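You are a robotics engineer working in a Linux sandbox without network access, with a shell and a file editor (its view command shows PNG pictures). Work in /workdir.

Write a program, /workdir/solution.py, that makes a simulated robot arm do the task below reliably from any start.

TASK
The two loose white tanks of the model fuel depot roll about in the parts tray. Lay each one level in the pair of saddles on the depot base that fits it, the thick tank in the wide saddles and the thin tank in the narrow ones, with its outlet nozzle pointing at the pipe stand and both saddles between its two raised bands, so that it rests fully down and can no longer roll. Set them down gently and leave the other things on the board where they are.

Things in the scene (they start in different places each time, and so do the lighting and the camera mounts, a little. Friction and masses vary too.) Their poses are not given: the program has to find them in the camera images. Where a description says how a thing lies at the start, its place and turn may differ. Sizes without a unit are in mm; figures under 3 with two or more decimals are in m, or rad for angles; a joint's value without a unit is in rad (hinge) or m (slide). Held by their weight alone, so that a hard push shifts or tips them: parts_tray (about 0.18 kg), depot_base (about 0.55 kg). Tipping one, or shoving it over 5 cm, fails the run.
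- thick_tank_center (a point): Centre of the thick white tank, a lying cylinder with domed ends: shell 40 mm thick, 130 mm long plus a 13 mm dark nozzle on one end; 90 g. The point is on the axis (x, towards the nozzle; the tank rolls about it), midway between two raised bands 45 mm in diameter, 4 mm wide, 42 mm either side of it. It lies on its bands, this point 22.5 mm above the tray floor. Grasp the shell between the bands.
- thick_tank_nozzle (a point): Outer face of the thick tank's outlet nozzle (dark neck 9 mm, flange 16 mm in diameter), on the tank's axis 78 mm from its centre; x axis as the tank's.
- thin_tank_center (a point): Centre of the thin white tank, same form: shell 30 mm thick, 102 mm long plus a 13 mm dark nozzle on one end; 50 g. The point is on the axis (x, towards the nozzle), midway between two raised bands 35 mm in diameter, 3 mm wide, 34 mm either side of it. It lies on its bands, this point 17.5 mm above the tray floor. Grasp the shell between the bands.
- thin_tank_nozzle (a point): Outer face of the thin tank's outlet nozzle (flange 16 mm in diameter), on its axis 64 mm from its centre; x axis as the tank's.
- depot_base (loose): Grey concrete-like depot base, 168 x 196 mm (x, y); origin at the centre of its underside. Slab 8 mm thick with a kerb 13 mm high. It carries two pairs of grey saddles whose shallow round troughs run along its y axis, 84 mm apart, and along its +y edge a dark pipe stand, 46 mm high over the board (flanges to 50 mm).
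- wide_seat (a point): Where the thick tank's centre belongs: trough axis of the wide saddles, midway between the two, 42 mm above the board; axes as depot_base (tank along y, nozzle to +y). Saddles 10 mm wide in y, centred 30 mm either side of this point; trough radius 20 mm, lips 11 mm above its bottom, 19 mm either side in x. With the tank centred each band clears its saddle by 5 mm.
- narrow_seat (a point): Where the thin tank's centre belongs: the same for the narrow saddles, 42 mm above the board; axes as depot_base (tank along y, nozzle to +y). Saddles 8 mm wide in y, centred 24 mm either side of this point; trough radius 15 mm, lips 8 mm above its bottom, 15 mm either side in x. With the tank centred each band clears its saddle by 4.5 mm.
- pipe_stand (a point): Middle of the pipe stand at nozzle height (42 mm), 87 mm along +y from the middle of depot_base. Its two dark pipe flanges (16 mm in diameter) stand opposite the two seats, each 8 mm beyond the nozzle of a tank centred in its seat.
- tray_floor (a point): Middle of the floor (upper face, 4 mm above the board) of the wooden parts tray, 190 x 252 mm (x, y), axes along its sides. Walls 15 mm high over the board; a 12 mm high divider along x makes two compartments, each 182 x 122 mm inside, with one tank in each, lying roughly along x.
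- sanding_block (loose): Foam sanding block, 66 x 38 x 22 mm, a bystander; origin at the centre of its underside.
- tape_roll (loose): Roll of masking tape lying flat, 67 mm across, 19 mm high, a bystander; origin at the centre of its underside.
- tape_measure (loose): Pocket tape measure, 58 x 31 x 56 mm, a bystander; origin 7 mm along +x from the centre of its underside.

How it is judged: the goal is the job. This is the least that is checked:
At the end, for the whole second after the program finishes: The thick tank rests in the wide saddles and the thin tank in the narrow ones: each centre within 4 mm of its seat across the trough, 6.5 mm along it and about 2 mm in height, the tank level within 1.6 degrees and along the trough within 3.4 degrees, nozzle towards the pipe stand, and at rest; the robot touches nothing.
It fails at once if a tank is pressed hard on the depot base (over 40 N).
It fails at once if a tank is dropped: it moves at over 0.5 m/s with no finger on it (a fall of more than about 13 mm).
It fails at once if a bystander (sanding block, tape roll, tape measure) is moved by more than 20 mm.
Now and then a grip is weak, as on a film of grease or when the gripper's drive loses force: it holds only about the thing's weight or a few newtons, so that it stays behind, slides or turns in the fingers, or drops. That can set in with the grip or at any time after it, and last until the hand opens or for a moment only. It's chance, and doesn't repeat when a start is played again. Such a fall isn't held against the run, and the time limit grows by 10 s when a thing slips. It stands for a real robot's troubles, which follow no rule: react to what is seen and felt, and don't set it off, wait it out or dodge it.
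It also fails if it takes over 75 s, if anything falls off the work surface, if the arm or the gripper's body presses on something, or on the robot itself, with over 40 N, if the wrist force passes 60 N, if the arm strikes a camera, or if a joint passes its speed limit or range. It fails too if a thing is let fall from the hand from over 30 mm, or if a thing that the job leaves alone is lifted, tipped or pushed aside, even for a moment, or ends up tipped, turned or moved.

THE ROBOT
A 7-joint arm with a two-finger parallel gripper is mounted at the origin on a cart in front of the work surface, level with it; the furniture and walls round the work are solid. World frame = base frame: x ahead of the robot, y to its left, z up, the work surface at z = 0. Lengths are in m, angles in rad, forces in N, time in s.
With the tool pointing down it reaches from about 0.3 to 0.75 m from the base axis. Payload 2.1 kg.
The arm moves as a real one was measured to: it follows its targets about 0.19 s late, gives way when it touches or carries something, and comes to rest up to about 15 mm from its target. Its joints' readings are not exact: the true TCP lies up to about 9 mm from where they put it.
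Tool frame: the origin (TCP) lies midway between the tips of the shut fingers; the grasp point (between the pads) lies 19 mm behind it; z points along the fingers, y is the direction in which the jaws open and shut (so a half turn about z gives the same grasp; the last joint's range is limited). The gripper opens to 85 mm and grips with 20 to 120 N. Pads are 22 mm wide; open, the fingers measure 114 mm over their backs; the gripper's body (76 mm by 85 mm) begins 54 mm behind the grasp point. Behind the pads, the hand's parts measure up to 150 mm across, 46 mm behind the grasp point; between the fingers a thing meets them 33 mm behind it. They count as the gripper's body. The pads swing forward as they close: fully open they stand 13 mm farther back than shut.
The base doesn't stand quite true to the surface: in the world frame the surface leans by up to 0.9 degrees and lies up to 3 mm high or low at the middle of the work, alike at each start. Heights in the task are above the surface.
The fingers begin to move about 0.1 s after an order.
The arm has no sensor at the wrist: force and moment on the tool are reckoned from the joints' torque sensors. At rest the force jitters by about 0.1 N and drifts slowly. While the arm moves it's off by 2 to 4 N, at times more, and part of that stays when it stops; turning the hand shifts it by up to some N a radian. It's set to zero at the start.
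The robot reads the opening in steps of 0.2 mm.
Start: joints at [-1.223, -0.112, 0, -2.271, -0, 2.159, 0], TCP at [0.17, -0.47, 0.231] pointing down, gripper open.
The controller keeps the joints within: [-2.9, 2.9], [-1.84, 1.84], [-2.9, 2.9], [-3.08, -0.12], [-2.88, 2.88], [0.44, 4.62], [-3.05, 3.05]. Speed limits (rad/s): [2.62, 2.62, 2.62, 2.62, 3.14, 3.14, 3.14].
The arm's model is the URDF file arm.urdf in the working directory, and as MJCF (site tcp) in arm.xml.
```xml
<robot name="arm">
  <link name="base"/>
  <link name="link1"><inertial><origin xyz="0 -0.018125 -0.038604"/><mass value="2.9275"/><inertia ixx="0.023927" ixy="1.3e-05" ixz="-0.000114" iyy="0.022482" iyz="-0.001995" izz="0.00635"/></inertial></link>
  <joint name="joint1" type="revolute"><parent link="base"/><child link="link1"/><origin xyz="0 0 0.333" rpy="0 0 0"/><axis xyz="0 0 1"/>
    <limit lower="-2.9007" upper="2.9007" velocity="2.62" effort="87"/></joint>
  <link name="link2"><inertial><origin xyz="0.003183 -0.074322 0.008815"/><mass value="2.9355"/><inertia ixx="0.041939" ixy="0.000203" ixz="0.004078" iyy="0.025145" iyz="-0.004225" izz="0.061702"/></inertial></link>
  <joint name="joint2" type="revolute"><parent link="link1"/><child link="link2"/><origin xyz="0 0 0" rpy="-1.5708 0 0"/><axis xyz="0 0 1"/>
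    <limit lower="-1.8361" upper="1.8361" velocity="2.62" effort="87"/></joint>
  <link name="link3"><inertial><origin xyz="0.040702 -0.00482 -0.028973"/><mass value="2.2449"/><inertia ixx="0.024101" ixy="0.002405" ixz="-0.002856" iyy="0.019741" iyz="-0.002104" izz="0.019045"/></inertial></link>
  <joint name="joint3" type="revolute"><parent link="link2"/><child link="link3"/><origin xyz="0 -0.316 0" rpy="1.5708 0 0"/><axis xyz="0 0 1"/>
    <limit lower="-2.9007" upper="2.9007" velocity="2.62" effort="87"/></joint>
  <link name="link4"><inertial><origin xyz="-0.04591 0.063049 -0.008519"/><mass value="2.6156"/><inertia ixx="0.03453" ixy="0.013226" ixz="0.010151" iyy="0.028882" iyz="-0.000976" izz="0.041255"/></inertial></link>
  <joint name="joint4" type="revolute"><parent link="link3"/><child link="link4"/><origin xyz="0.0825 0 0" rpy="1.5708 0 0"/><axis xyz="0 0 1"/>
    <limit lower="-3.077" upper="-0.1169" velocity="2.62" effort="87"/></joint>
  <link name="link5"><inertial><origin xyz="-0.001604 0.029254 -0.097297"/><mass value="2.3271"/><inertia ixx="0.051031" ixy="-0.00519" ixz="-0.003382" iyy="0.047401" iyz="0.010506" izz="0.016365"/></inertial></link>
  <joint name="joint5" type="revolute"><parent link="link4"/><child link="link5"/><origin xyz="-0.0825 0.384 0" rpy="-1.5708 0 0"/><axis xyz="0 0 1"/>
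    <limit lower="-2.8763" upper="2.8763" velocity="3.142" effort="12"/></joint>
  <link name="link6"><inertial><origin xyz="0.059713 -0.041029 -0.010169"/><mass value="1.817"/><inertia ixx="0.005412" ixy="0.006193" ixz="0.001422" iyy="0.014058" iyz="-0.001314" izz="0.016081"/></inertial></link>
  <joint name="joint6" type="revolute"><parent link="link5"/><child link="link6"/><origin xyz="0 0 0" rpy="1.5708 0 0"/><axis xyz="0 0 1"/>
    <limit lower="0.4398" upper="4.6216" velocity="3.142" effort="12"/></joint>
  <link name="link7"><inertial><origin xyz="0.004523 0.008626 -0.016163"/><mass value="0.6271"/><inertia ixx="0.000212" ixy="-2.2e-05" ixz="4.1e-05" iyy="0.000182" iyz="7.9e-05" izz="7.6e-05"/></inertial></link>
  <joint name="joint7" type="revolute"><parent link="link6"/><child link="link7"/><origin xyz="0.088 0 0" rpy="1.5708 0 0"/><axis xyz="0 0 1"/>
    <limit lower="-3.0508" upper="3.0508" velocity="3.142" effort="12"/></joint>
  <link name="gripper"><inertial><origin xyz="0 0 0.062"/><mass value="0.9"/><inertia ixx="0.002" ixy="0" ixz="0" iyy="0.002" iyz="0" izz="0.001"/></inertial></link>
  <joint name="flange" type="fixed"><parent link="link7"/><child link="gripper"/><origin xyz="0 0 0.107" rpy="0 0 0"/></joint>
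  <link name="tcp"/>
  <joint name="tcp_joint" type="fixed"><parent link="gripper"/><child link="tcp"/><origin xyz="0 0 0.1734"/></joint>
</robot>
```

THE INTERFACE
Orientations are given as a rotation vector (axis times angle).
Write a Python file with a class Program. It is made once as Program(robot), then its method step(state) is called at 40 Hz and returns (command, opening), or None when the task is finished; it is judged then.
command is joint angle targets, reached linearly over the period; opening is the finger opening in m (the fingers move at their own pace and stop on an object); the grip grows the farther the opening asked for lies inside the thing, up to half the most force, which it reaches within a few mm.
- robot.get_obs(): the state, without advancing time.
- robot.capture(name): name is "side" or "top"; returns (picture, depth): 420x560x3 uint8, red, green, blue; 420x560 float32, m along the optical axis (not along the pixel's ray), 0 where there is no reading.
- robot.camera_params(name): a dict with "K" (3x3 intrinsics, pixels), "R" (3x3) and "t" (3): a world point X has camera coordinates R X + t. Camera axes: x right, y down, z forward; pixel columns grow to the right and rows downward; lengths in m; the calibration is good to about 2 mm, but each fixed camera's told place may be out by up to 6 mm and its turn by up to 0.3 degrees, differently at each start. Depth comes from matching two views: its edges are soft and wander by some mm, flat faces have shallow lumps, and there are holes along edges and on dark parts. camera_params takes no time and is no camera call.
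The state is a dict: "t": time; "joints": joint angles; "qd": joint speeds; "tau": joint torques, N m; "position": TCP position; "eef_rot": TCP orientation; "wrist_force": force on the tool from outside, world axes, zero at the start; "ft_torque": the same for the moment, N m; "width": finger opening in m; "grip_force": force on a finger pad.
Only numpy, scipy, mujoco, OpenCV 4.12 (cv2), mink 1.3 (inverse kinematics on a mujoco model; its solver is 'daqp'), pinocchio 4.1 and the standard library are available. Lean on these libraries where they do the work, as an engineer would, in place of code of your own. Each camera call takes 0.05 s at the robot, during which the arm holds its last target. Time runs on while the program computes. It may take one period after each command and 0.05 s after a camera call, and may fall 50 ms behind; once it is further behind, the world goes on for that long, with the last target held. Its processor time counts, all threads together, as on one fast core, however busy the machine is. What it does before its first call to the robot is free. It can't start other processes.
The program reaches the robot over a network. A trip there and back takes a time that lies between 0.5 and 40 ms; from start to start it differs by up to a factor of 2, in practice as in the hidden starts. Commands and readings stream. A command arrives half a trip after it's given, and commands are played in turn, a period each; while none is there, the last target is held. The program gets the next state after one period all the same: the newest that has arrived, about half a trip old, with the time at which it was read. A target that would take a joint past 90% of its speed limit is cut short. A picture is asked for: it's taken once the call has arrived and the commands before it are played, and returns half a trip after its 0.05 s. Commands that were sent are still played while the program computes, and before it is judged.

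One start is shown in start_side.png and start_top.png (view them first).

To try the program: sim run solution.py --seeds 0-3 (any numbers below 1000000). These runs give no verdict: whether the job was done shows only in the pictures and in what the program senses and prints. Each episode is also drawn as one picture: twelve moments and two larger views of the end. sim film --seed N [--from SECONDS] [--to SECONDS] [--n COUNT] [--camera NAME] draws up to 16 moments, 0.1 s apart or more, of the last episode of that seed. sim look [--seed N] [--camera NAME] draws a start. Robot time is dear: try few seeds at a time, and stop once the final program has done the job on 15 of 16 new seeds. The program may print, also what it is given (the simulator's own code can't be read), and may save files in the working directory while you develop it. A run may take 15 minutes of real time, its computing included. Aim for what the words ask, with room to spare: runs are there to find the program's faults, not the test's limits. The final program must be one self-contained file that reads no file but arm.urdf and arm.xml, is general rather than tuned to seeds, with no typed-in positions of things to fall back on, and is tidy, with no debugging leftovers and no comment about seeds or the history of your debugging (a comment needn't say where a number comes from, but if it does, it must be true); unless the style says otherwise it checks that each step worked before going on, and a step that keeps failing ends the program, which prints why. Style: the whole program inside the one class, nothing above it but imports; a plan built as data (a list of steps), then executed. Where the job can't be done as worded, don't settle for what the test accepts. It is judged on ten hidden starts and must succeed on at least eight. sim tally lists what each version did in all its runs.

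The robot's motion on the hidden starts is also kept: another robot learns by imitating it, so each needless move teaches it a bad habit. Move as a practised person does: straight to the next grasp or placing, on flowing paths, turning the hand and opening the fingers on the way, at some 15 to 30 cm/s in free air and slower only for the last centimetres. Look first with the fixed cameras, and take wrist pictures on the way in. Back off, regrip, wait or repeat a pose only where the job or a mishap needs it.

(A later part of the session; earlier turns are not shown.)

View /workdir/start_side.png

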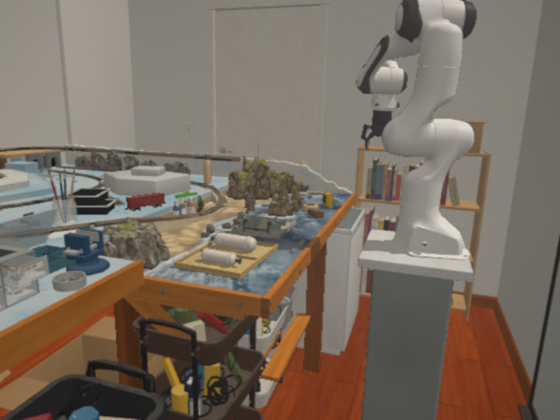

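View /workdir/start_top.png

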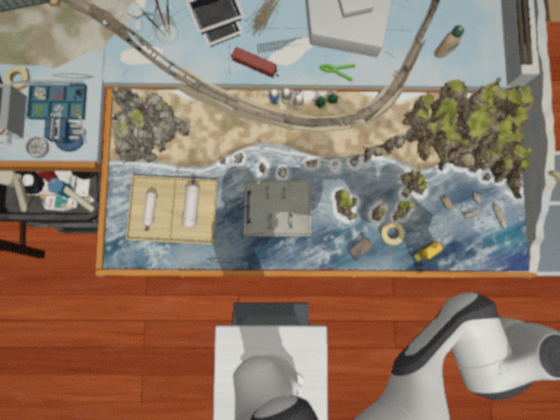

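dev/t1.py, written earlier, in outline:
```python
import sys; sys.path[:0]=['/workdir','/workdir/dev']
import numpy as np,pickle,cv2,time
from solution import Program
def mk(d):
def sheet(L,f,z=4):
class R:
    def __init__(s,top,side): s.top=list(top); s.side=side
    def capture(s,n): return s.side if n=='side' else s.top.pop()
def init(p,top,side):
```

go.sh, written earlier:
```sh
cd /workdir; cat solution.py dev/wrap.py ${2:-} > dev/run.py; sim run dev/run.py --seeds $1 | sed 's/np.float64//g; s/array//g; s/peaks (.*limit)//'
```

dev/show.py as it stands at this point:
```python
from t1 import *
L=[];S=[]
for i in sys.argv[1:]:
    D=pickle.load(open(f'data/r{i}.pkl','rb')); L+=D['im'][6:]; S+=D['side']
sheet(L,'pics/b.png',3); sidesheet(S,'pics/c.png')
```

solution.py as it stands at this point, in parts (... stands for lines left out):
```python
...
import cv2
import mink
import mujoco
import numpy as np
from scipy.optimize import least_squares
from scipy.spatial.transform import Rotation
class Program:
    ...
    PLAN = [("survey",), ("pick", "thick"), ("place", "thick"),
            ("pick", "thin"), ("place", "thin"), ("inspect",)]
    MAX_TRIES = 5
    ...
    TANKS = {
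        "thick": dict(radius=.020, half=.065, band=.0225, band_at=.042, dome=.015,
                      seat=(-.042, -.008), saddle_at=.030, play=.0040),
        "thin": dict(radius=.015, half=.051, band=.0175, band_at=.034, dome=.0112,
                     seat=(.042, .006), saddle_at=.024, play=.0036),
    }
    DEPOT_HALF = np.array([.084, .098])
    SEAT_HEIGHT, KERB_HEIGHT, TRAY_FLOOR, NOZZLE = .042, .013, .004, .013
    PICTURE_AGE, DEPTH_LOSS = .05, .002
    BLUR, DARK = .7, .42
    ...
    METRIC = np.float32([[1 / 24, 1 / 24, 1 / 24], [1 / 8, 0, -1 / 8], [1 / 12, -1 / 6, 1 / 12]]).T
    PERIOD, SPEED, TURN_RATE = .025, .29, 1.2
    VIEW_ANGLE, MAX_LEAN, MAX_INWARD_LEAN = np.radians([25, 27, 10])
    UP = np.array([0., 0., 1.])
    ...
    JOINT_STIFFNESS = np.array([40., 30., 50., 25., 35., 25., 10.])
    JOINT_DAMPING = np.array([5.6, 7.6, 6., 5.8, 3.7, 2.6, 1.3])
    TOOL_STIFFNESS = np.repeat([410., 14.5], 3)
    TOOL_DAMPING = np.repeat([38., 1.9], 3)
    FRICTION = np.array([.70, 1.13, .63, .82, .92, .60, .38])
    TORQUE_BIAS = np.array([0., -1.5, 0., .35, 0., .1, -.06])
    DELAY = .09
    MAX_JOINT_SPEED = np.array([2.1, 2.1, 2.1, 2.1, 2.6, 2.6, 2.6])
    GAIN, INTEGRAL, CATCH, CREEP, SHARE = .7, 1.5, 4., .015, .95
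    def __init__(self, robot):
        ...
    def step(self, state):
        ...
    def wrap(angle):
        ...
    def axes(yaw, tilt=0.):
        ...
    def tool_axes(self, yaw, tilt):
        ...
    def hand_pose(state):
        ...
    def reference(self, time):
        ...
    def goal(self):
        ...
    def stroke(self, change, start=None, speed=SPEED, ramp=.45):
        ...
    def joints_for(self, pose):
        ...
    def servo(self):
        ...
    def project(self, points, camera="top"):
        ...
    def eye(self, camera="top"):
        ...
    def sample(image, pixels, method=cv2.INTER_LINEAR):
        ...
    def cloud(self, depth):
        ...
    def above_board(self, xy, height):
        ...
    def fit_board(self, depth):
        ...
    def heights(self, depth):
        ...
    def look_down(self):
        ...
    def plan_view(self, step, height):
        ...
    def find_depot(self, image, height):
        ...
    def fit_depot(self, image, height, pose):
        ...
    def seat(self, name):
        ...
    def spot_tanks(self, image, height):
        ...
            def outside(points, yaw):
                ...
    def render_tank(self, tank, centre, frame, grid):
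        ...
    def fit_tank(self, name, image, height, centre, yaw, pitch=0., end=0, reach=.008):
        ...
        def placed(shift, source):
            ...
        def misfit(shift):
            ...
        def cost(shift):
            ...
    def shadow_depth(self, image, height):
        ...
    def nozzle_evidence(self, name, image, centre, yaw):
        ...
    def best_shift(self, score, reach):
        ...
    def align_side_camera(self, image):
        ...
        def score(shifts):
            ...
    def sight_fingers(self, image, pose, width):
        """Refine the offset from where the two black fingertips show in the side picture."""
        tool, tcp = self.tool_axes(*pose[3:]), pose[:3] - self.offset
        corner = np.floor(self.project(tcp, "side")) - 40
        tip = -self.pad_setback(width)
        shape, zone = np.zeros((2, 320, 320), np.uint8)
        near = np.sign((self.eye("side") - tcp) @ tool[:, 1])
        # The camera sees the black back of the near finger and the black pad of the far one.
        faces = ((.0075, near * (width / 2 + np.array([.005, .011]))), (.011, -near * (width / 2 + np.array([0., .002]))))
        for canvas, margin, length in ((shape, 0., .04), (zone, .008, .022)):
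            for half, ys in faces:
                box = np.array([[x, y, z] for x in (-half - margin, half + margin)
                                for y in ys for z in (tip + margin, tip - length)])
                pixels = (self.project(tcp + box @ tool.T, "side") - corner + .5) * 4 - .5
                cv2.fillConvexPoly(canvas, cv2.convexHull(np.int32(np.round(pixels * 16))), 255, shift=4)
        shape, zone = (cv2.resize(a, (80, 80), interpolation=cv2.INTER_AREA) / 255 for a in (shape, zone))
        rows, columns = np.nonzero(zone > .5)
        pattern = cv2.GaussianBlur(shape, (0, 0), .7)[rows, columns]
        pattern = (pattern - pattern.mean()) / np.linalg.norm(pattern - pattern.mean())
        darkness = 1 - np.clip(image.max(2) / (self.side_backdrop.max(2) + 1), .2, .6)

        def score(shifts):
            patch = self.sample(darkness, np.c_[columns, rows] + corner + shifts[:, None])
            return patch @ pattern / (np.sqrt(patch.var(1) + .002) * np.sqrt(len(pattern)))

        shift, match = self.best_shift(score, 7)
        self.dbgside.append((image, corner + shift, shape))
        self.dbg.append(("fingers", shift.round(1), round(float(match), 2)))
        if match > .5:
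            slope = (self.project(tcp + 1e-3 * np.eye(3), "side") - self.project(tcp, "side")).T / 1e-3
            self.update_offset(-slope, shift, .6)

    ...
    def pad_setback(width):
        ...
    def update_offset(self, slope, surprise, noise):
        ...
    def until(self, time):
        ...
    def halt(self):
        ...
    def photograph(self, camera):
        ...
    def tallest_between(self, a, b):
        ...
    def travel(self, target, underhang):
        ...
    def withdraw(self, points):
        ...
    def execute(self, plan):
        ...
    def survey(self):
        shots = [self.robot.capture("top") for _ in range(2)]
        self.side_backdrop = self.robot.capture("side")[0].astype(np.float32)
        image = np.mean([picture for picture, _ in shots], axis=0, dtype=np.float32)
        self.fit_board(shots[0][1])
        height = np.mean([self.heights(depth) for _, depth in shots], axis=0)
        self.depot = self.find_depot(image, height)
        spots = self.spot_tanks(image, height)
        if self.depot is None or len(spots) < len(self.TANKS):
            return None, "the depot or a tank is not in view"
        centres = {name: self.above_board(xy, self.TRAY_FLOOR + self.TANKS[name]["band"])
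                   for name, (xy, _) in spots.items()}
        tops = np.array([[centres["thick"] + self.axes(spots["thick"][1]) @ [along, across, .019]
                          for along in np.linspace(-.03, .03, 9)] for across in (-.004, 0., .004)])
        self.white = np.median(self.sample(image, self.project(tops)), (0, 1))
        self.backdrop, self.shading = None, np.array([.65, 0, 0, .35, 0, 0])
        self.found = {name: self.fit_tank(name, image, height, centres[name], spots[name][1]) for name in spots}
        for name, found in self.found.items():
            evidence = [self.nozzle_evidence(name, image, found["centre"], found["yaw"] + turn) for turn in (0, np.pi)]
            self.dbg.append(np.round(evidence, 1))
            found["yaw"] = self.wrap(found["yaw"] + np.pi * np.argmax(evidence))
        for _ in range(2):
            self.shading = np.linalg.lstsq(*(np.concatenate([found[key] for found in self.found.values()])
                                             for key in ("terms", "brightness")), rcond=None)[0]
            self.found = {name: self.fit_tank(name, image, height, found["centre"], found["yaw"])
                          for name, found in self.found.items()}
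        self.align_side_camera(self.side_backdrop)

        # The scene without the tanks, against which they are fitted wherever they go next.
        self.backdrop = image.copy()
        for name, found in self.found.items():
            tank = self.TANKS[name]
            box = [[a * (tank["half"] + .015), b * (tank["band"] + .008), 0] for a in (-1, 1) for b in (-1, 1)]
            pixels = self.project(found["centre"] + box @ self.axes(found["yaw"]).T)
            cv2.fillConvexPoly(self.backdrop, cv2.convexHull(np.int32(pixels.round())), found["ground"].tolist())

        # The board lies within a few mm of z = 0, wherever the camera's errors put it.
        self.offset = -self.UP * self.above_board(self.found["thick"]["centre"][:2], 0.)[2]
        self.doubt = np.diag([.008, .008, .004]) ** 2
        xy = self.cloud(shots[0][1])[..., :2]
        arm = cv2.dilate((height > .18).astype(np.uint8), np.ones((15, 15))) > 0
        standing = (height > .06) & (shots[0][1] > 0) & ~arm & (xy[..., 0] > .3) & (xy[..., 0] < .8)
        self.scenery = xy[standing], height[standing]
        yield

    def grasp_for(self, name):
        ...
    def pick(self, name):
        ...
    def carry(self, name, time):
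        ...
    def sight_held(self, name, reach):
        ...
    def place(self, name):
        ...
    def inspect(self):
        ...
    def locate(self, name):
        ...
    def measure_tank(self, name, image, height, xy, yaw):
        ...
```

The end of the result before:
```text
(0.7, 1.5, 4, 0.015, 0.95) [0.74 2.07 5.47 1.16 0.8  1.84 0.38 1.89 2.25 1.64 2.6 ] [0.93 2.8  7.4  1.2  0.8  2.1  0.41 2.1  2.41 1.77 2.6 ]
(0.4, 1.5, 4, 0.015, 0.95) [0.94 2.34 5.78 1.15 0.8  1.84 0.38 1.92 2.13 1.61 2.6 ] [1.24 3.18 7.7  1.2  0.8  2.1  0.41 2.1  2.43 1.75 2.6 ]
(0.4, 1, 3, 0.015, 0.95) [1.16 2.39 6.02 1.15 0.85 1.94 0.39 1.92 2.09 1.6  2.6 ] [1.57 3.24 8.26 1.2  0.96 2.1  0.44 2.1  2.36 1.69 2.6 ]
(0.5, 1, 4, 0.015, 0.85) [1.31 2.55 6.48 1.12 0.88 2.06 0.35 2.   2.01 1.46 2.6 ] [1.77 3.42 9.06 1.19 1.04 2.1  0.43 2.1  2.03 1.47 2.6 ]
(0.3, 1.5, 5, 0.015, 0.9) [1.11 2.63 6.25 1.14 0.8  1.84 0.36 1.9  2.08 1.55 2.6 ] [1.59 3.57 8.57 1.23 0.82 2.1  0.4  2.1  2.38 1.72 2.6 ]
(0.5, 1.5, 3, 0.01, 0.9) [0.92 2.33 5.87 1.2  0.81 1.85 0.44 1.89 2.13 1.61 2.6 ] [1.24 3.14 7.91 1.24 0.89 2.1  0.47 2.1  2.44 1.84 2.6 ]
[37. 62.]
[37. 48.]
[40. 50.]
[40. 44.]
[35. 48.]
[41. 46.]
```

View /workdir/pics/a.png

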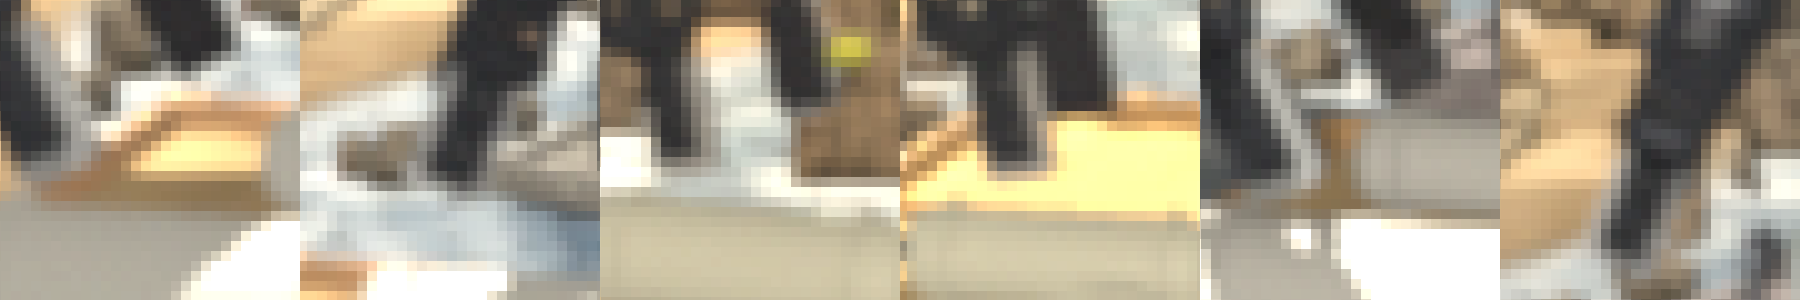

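```bash
cd /workdir; python - <<'E'
s=open('solution.py').read()
a=s.index("        shape, zone = np.zeros"); b=s.index("        shift, match = self.best_shift(score, 7)")
s=s[:a]+'''        near = np.sign((self.eye("side") - tcp) @ tool[:, 1])
        # The camera sees the narrow black back of the near finger and the black pad of the far one.
        faces = ((.0065, near * (width / 2 + np.array([.006, .011])), tip - .002),
                 (.011, -near * (width / 2 + np.array([0., .002])), tip))

        def outline(wider, longer, length):
            canvas = np.zeros((320, 320), np.uint8)
            for half, ys, end in faces:
                box = np.array([[x, y, z] for x in (-half - wider, half + wider)
                                for y in ys for z in (end + longer, end - length)])
                pixels = (self.project(tcp + box @ tool.T, "side") - corner + .5) * 4 - .5
                cv2.fillConvexPoly(canvas, cv2.convexHull(np.int32(np.round(pixels * 16))), 255, shift=4)
            return cv2.resize(canvas, (80, 80), interpolation=cv2.INTER_AREA) / 255

        shape = cv2.GaussianBlur(outline(0., 0., .04), (0, 0), .7)
        weight = outline(.007, .008, .02) + 3 * outline(.001, .008, .007)
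        rows, columns = np.nonzero(weight > .5)
        darkness = np.clip((120 - image.max(2)) / 70, 0, 1)

        def score(shifts):
            patch = self.sample(darkness, np.c_[columns, rows] + corner + shifts[:, None])
            return 1 - np.average((patch - shape[rows, columns]) ** 2, axis=1, weights=weight[rows, columns])

'''+s[b:]
s=s.replace("if match > .5:","if match > .87:").replace("self.side_backdrop = self.robot","side = self.robot").replace("self.align_side_camera(self.side_backdrop)","self.align_side_camera(side)")
open('solution.py','w').write(s)
E
cat > dev/f2.py <<'E'
from t1 import *
S=[]
for i in sys.argv[1:]:
    D=pickle.load(open(f'data/r{i}.pkl','rb')); p=mk(D); p.fit_board(D['pics'][0][1][1]); o=-p.UP*p.above_board(np.array([.48,.15]),0.)[2]
    for n,x,a,b in D['pics'][3:]:
        if n!='side': continue
        p.offset=o; p.doubt=np.diag([.008,.008,.004])**2
        p.sight_fingers(x[0].astype(np.float32),p.hand_pose(a),a['width']); S.append(p.dbgside[-1]); print(i,'%.2f'%a['t'],p.dbg[-1],'moved',(b['position']-a['position'])*1000,p.project(b['position'],'side')-p.project(a['position'],'side'),round(b['t']-a['t'],3))
sidesheet(S,'pics/c.png')
E
cat > dev/extra.py <<'E'
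class Program(Program):
    last=0
    def step(s,st):
        if 1<st['t']<11.5 and st['t']-s.last>.3 and st['width']>.05 and .08<st['position'][2]<.16 and st['position'][1]>0 and np.abs(st['qd']).max()>.4:
            s.robot.capture('side'); s.last=st['t']; st=s.robot.get_obs()
        return super().step(st)
E
bash dev/go.sh 3 dev/extra.py; bash dev/go.sh 6-7
```

```text
seed 3: ran (19.88 s, 0.96 s of it while the program computed)
  : {'wrist_N': 7.68, 'joint_speed': 0.51}
  printed:
    0.0 ('thick', 0.96) ('thin', 0.92) [  8.2 -13. ] [  8.  -11.8]
    4.3 ('fingers', ([ 2.4, -1.2]), 0.97)
    7.8 ('held', ([-1.8,  3.5,  0. ]), 'seat', ([ 4.6,  2.4, 42.8]), 0.34, 56, -4)
    8.4 ('held', ([-0.3, -1.4,  0. ]), 'seat', ([-1.6,  1. , 18.3]), 0.29, 61, -3)
    9.2 ('touch', (-0.1), ([-4.8,  3. ,  9.4]))
    12.0 ('fingers', ([0.2, 0.6]), 0.92)
    15.2 ('held', ([3.1, 4.6, 0. ]), 'seat', ([ 4.7, -3.1, 42.9]), 0.33, 3, 0)
    15.9 ('held', ([4.1, 4.9, 0. ]), 'seat', ([ 4.8, -3.5, 18. ]), 0.35, 6, -52)
    16.6 ('touch', (1.0), ([-3.5, -0.5,  4. ]))
    Both tanks lie in their saddles.
    18.4 ('depot moved', ([ 0.4,  0.1, -0.9])) ('thick', 'along 0.6 across -1.0 yaw -0.5 misfit 0.26 raised -4', ([ 5.7, -6.4])) ('thin', 'along 3.4 across -0.6 yaw 0.2 misfit 0.28 raised -3', ([ 5.8, -6.8]))
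    id 452071 offset [ 6.2  2.5 -2.3] depot [ 0.474 -0.019  0.06 ]
seed 3 drawn, picture: /workdir/pics/film_14_3.png
1 run
seed 6: ran (19.1 s, 0.73 s of it while the program computed)
  : {'wrist_N': 6.81, 'joint_speed': 0.63}
  printed:
    0.0 ('thick', 0.94) ('thin', 0.93) [-9.9  4.2] [  5.9 -11.6]
    3.7 ('fingers', ([ 0.8, -1.4]), 0.94)
    7.4 ('held', ([-4.2,  8.2,  0. ]), 'seat', ([ 8.6,  5.3, 43. ]), 0.3, 51, -8)
    8.1 ('held', ([ 0.4, -0.4,  0. ]), 'seat', ([-0.8, -0.1, 17.9]), 0.27, 58, -6)
    8.7 ('touch', (4.1), ([-2.8,  1.5,  3.9]))
    11.1 ('fingers', ([0.6, 0.4]), 0.97)
    14.4 ('held', ([3.8, 3.4, 0. ]), 'seat', ([ 4. , -3.3, 43. ]), 0.42, 3, 0)
    15.1 ('held', ([4.6, 3.4, 0. ]), 'seat', ([ 3.8, -3.8, 18.7]), 0.44, 5, 0)
    15.9 ('touch', (0.2), ([-3.7,  0.3,  3.8]))
    Both tanks lie in their saddles.
    17.7 ('depot moved', ([ 0.7, -0.1, -0.4])) ('thick', 'along 0.4 across -0.0 yaw -0.5 misfit 0.22 raised -0', ([ 3.2, -9.7])) ('thin', 'along 2.0 across -0.6 yaw 0.0 misfit 0.21 raised -5', ([ 2.6, -9.5]))
    id 449083 offset [ 4.6 -0.5  2.5] depot [ 0.471 -0.063 -0.049]
seed 7: ran (19.55 s, 0.78 s of it while the program computed)
  : {'wrist_N': 6.2, 'joint_speed': 0.55}
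  printed:
    0.0 ('thick', 0.98) ('thin', 0.96) [  7.6 -11.3] [-12.2   8.7]
    4.0 ('fingers', ([1.4, 0.6]), 0.91)
    7.5 ('held', ([0.2, 2.4, 0. ]), 'seat', ([ 2.7,  0.6, 42.9]), 0.29, 57, -4)
    8.1 ('held', ([ 0.3, -1. ,  0. ]), 'seat', ([-1.4,  0.7, 18.3]), 0.29, 60, -4)
    8.9 ('touch', (1.0), ([-0.7,  0.1,  3.7]))
    11.3 ('fingers', ([-0.6, -1.2]), 0.97)
    14.9 ('held', ([2.8, 4.1, 0. ]), 'seat', ([ 4.8, -1.5, 42.3]), 0.35, 4, 0)
    15.5 ('held', ([1.3, 4.7, 0. ]), 'seat', ([ 5.1,  0. , 18.4]), 0.38, 4, 0)
    16.4 ('touch', (0.1), ([-4.3,  0.1,  4.7]))
    Both tanks lie in their saddles.
    18.1 ('depot moved', ([ 0.2,  0. , -0.5])) ('thick', 'along 0.4 across 0.4 yaw 1.1 misfit 0.35 raised -3', ([ 6. , -7.5])) ('thin', 'along 3.4 across -1.0 yaw 0.7 misfit 0.32 raised -3', ([ 7.6, -6.6]))
    id 448725 offset [ 3.3 -1.3  6. ] depot [0.495 0.028 6.188]
seed 6 drawn, picture: /workdir/pics/film_16_6.png
seed 7 drawn, picture: /workdir/pics/film_16_7.png
2 run
```

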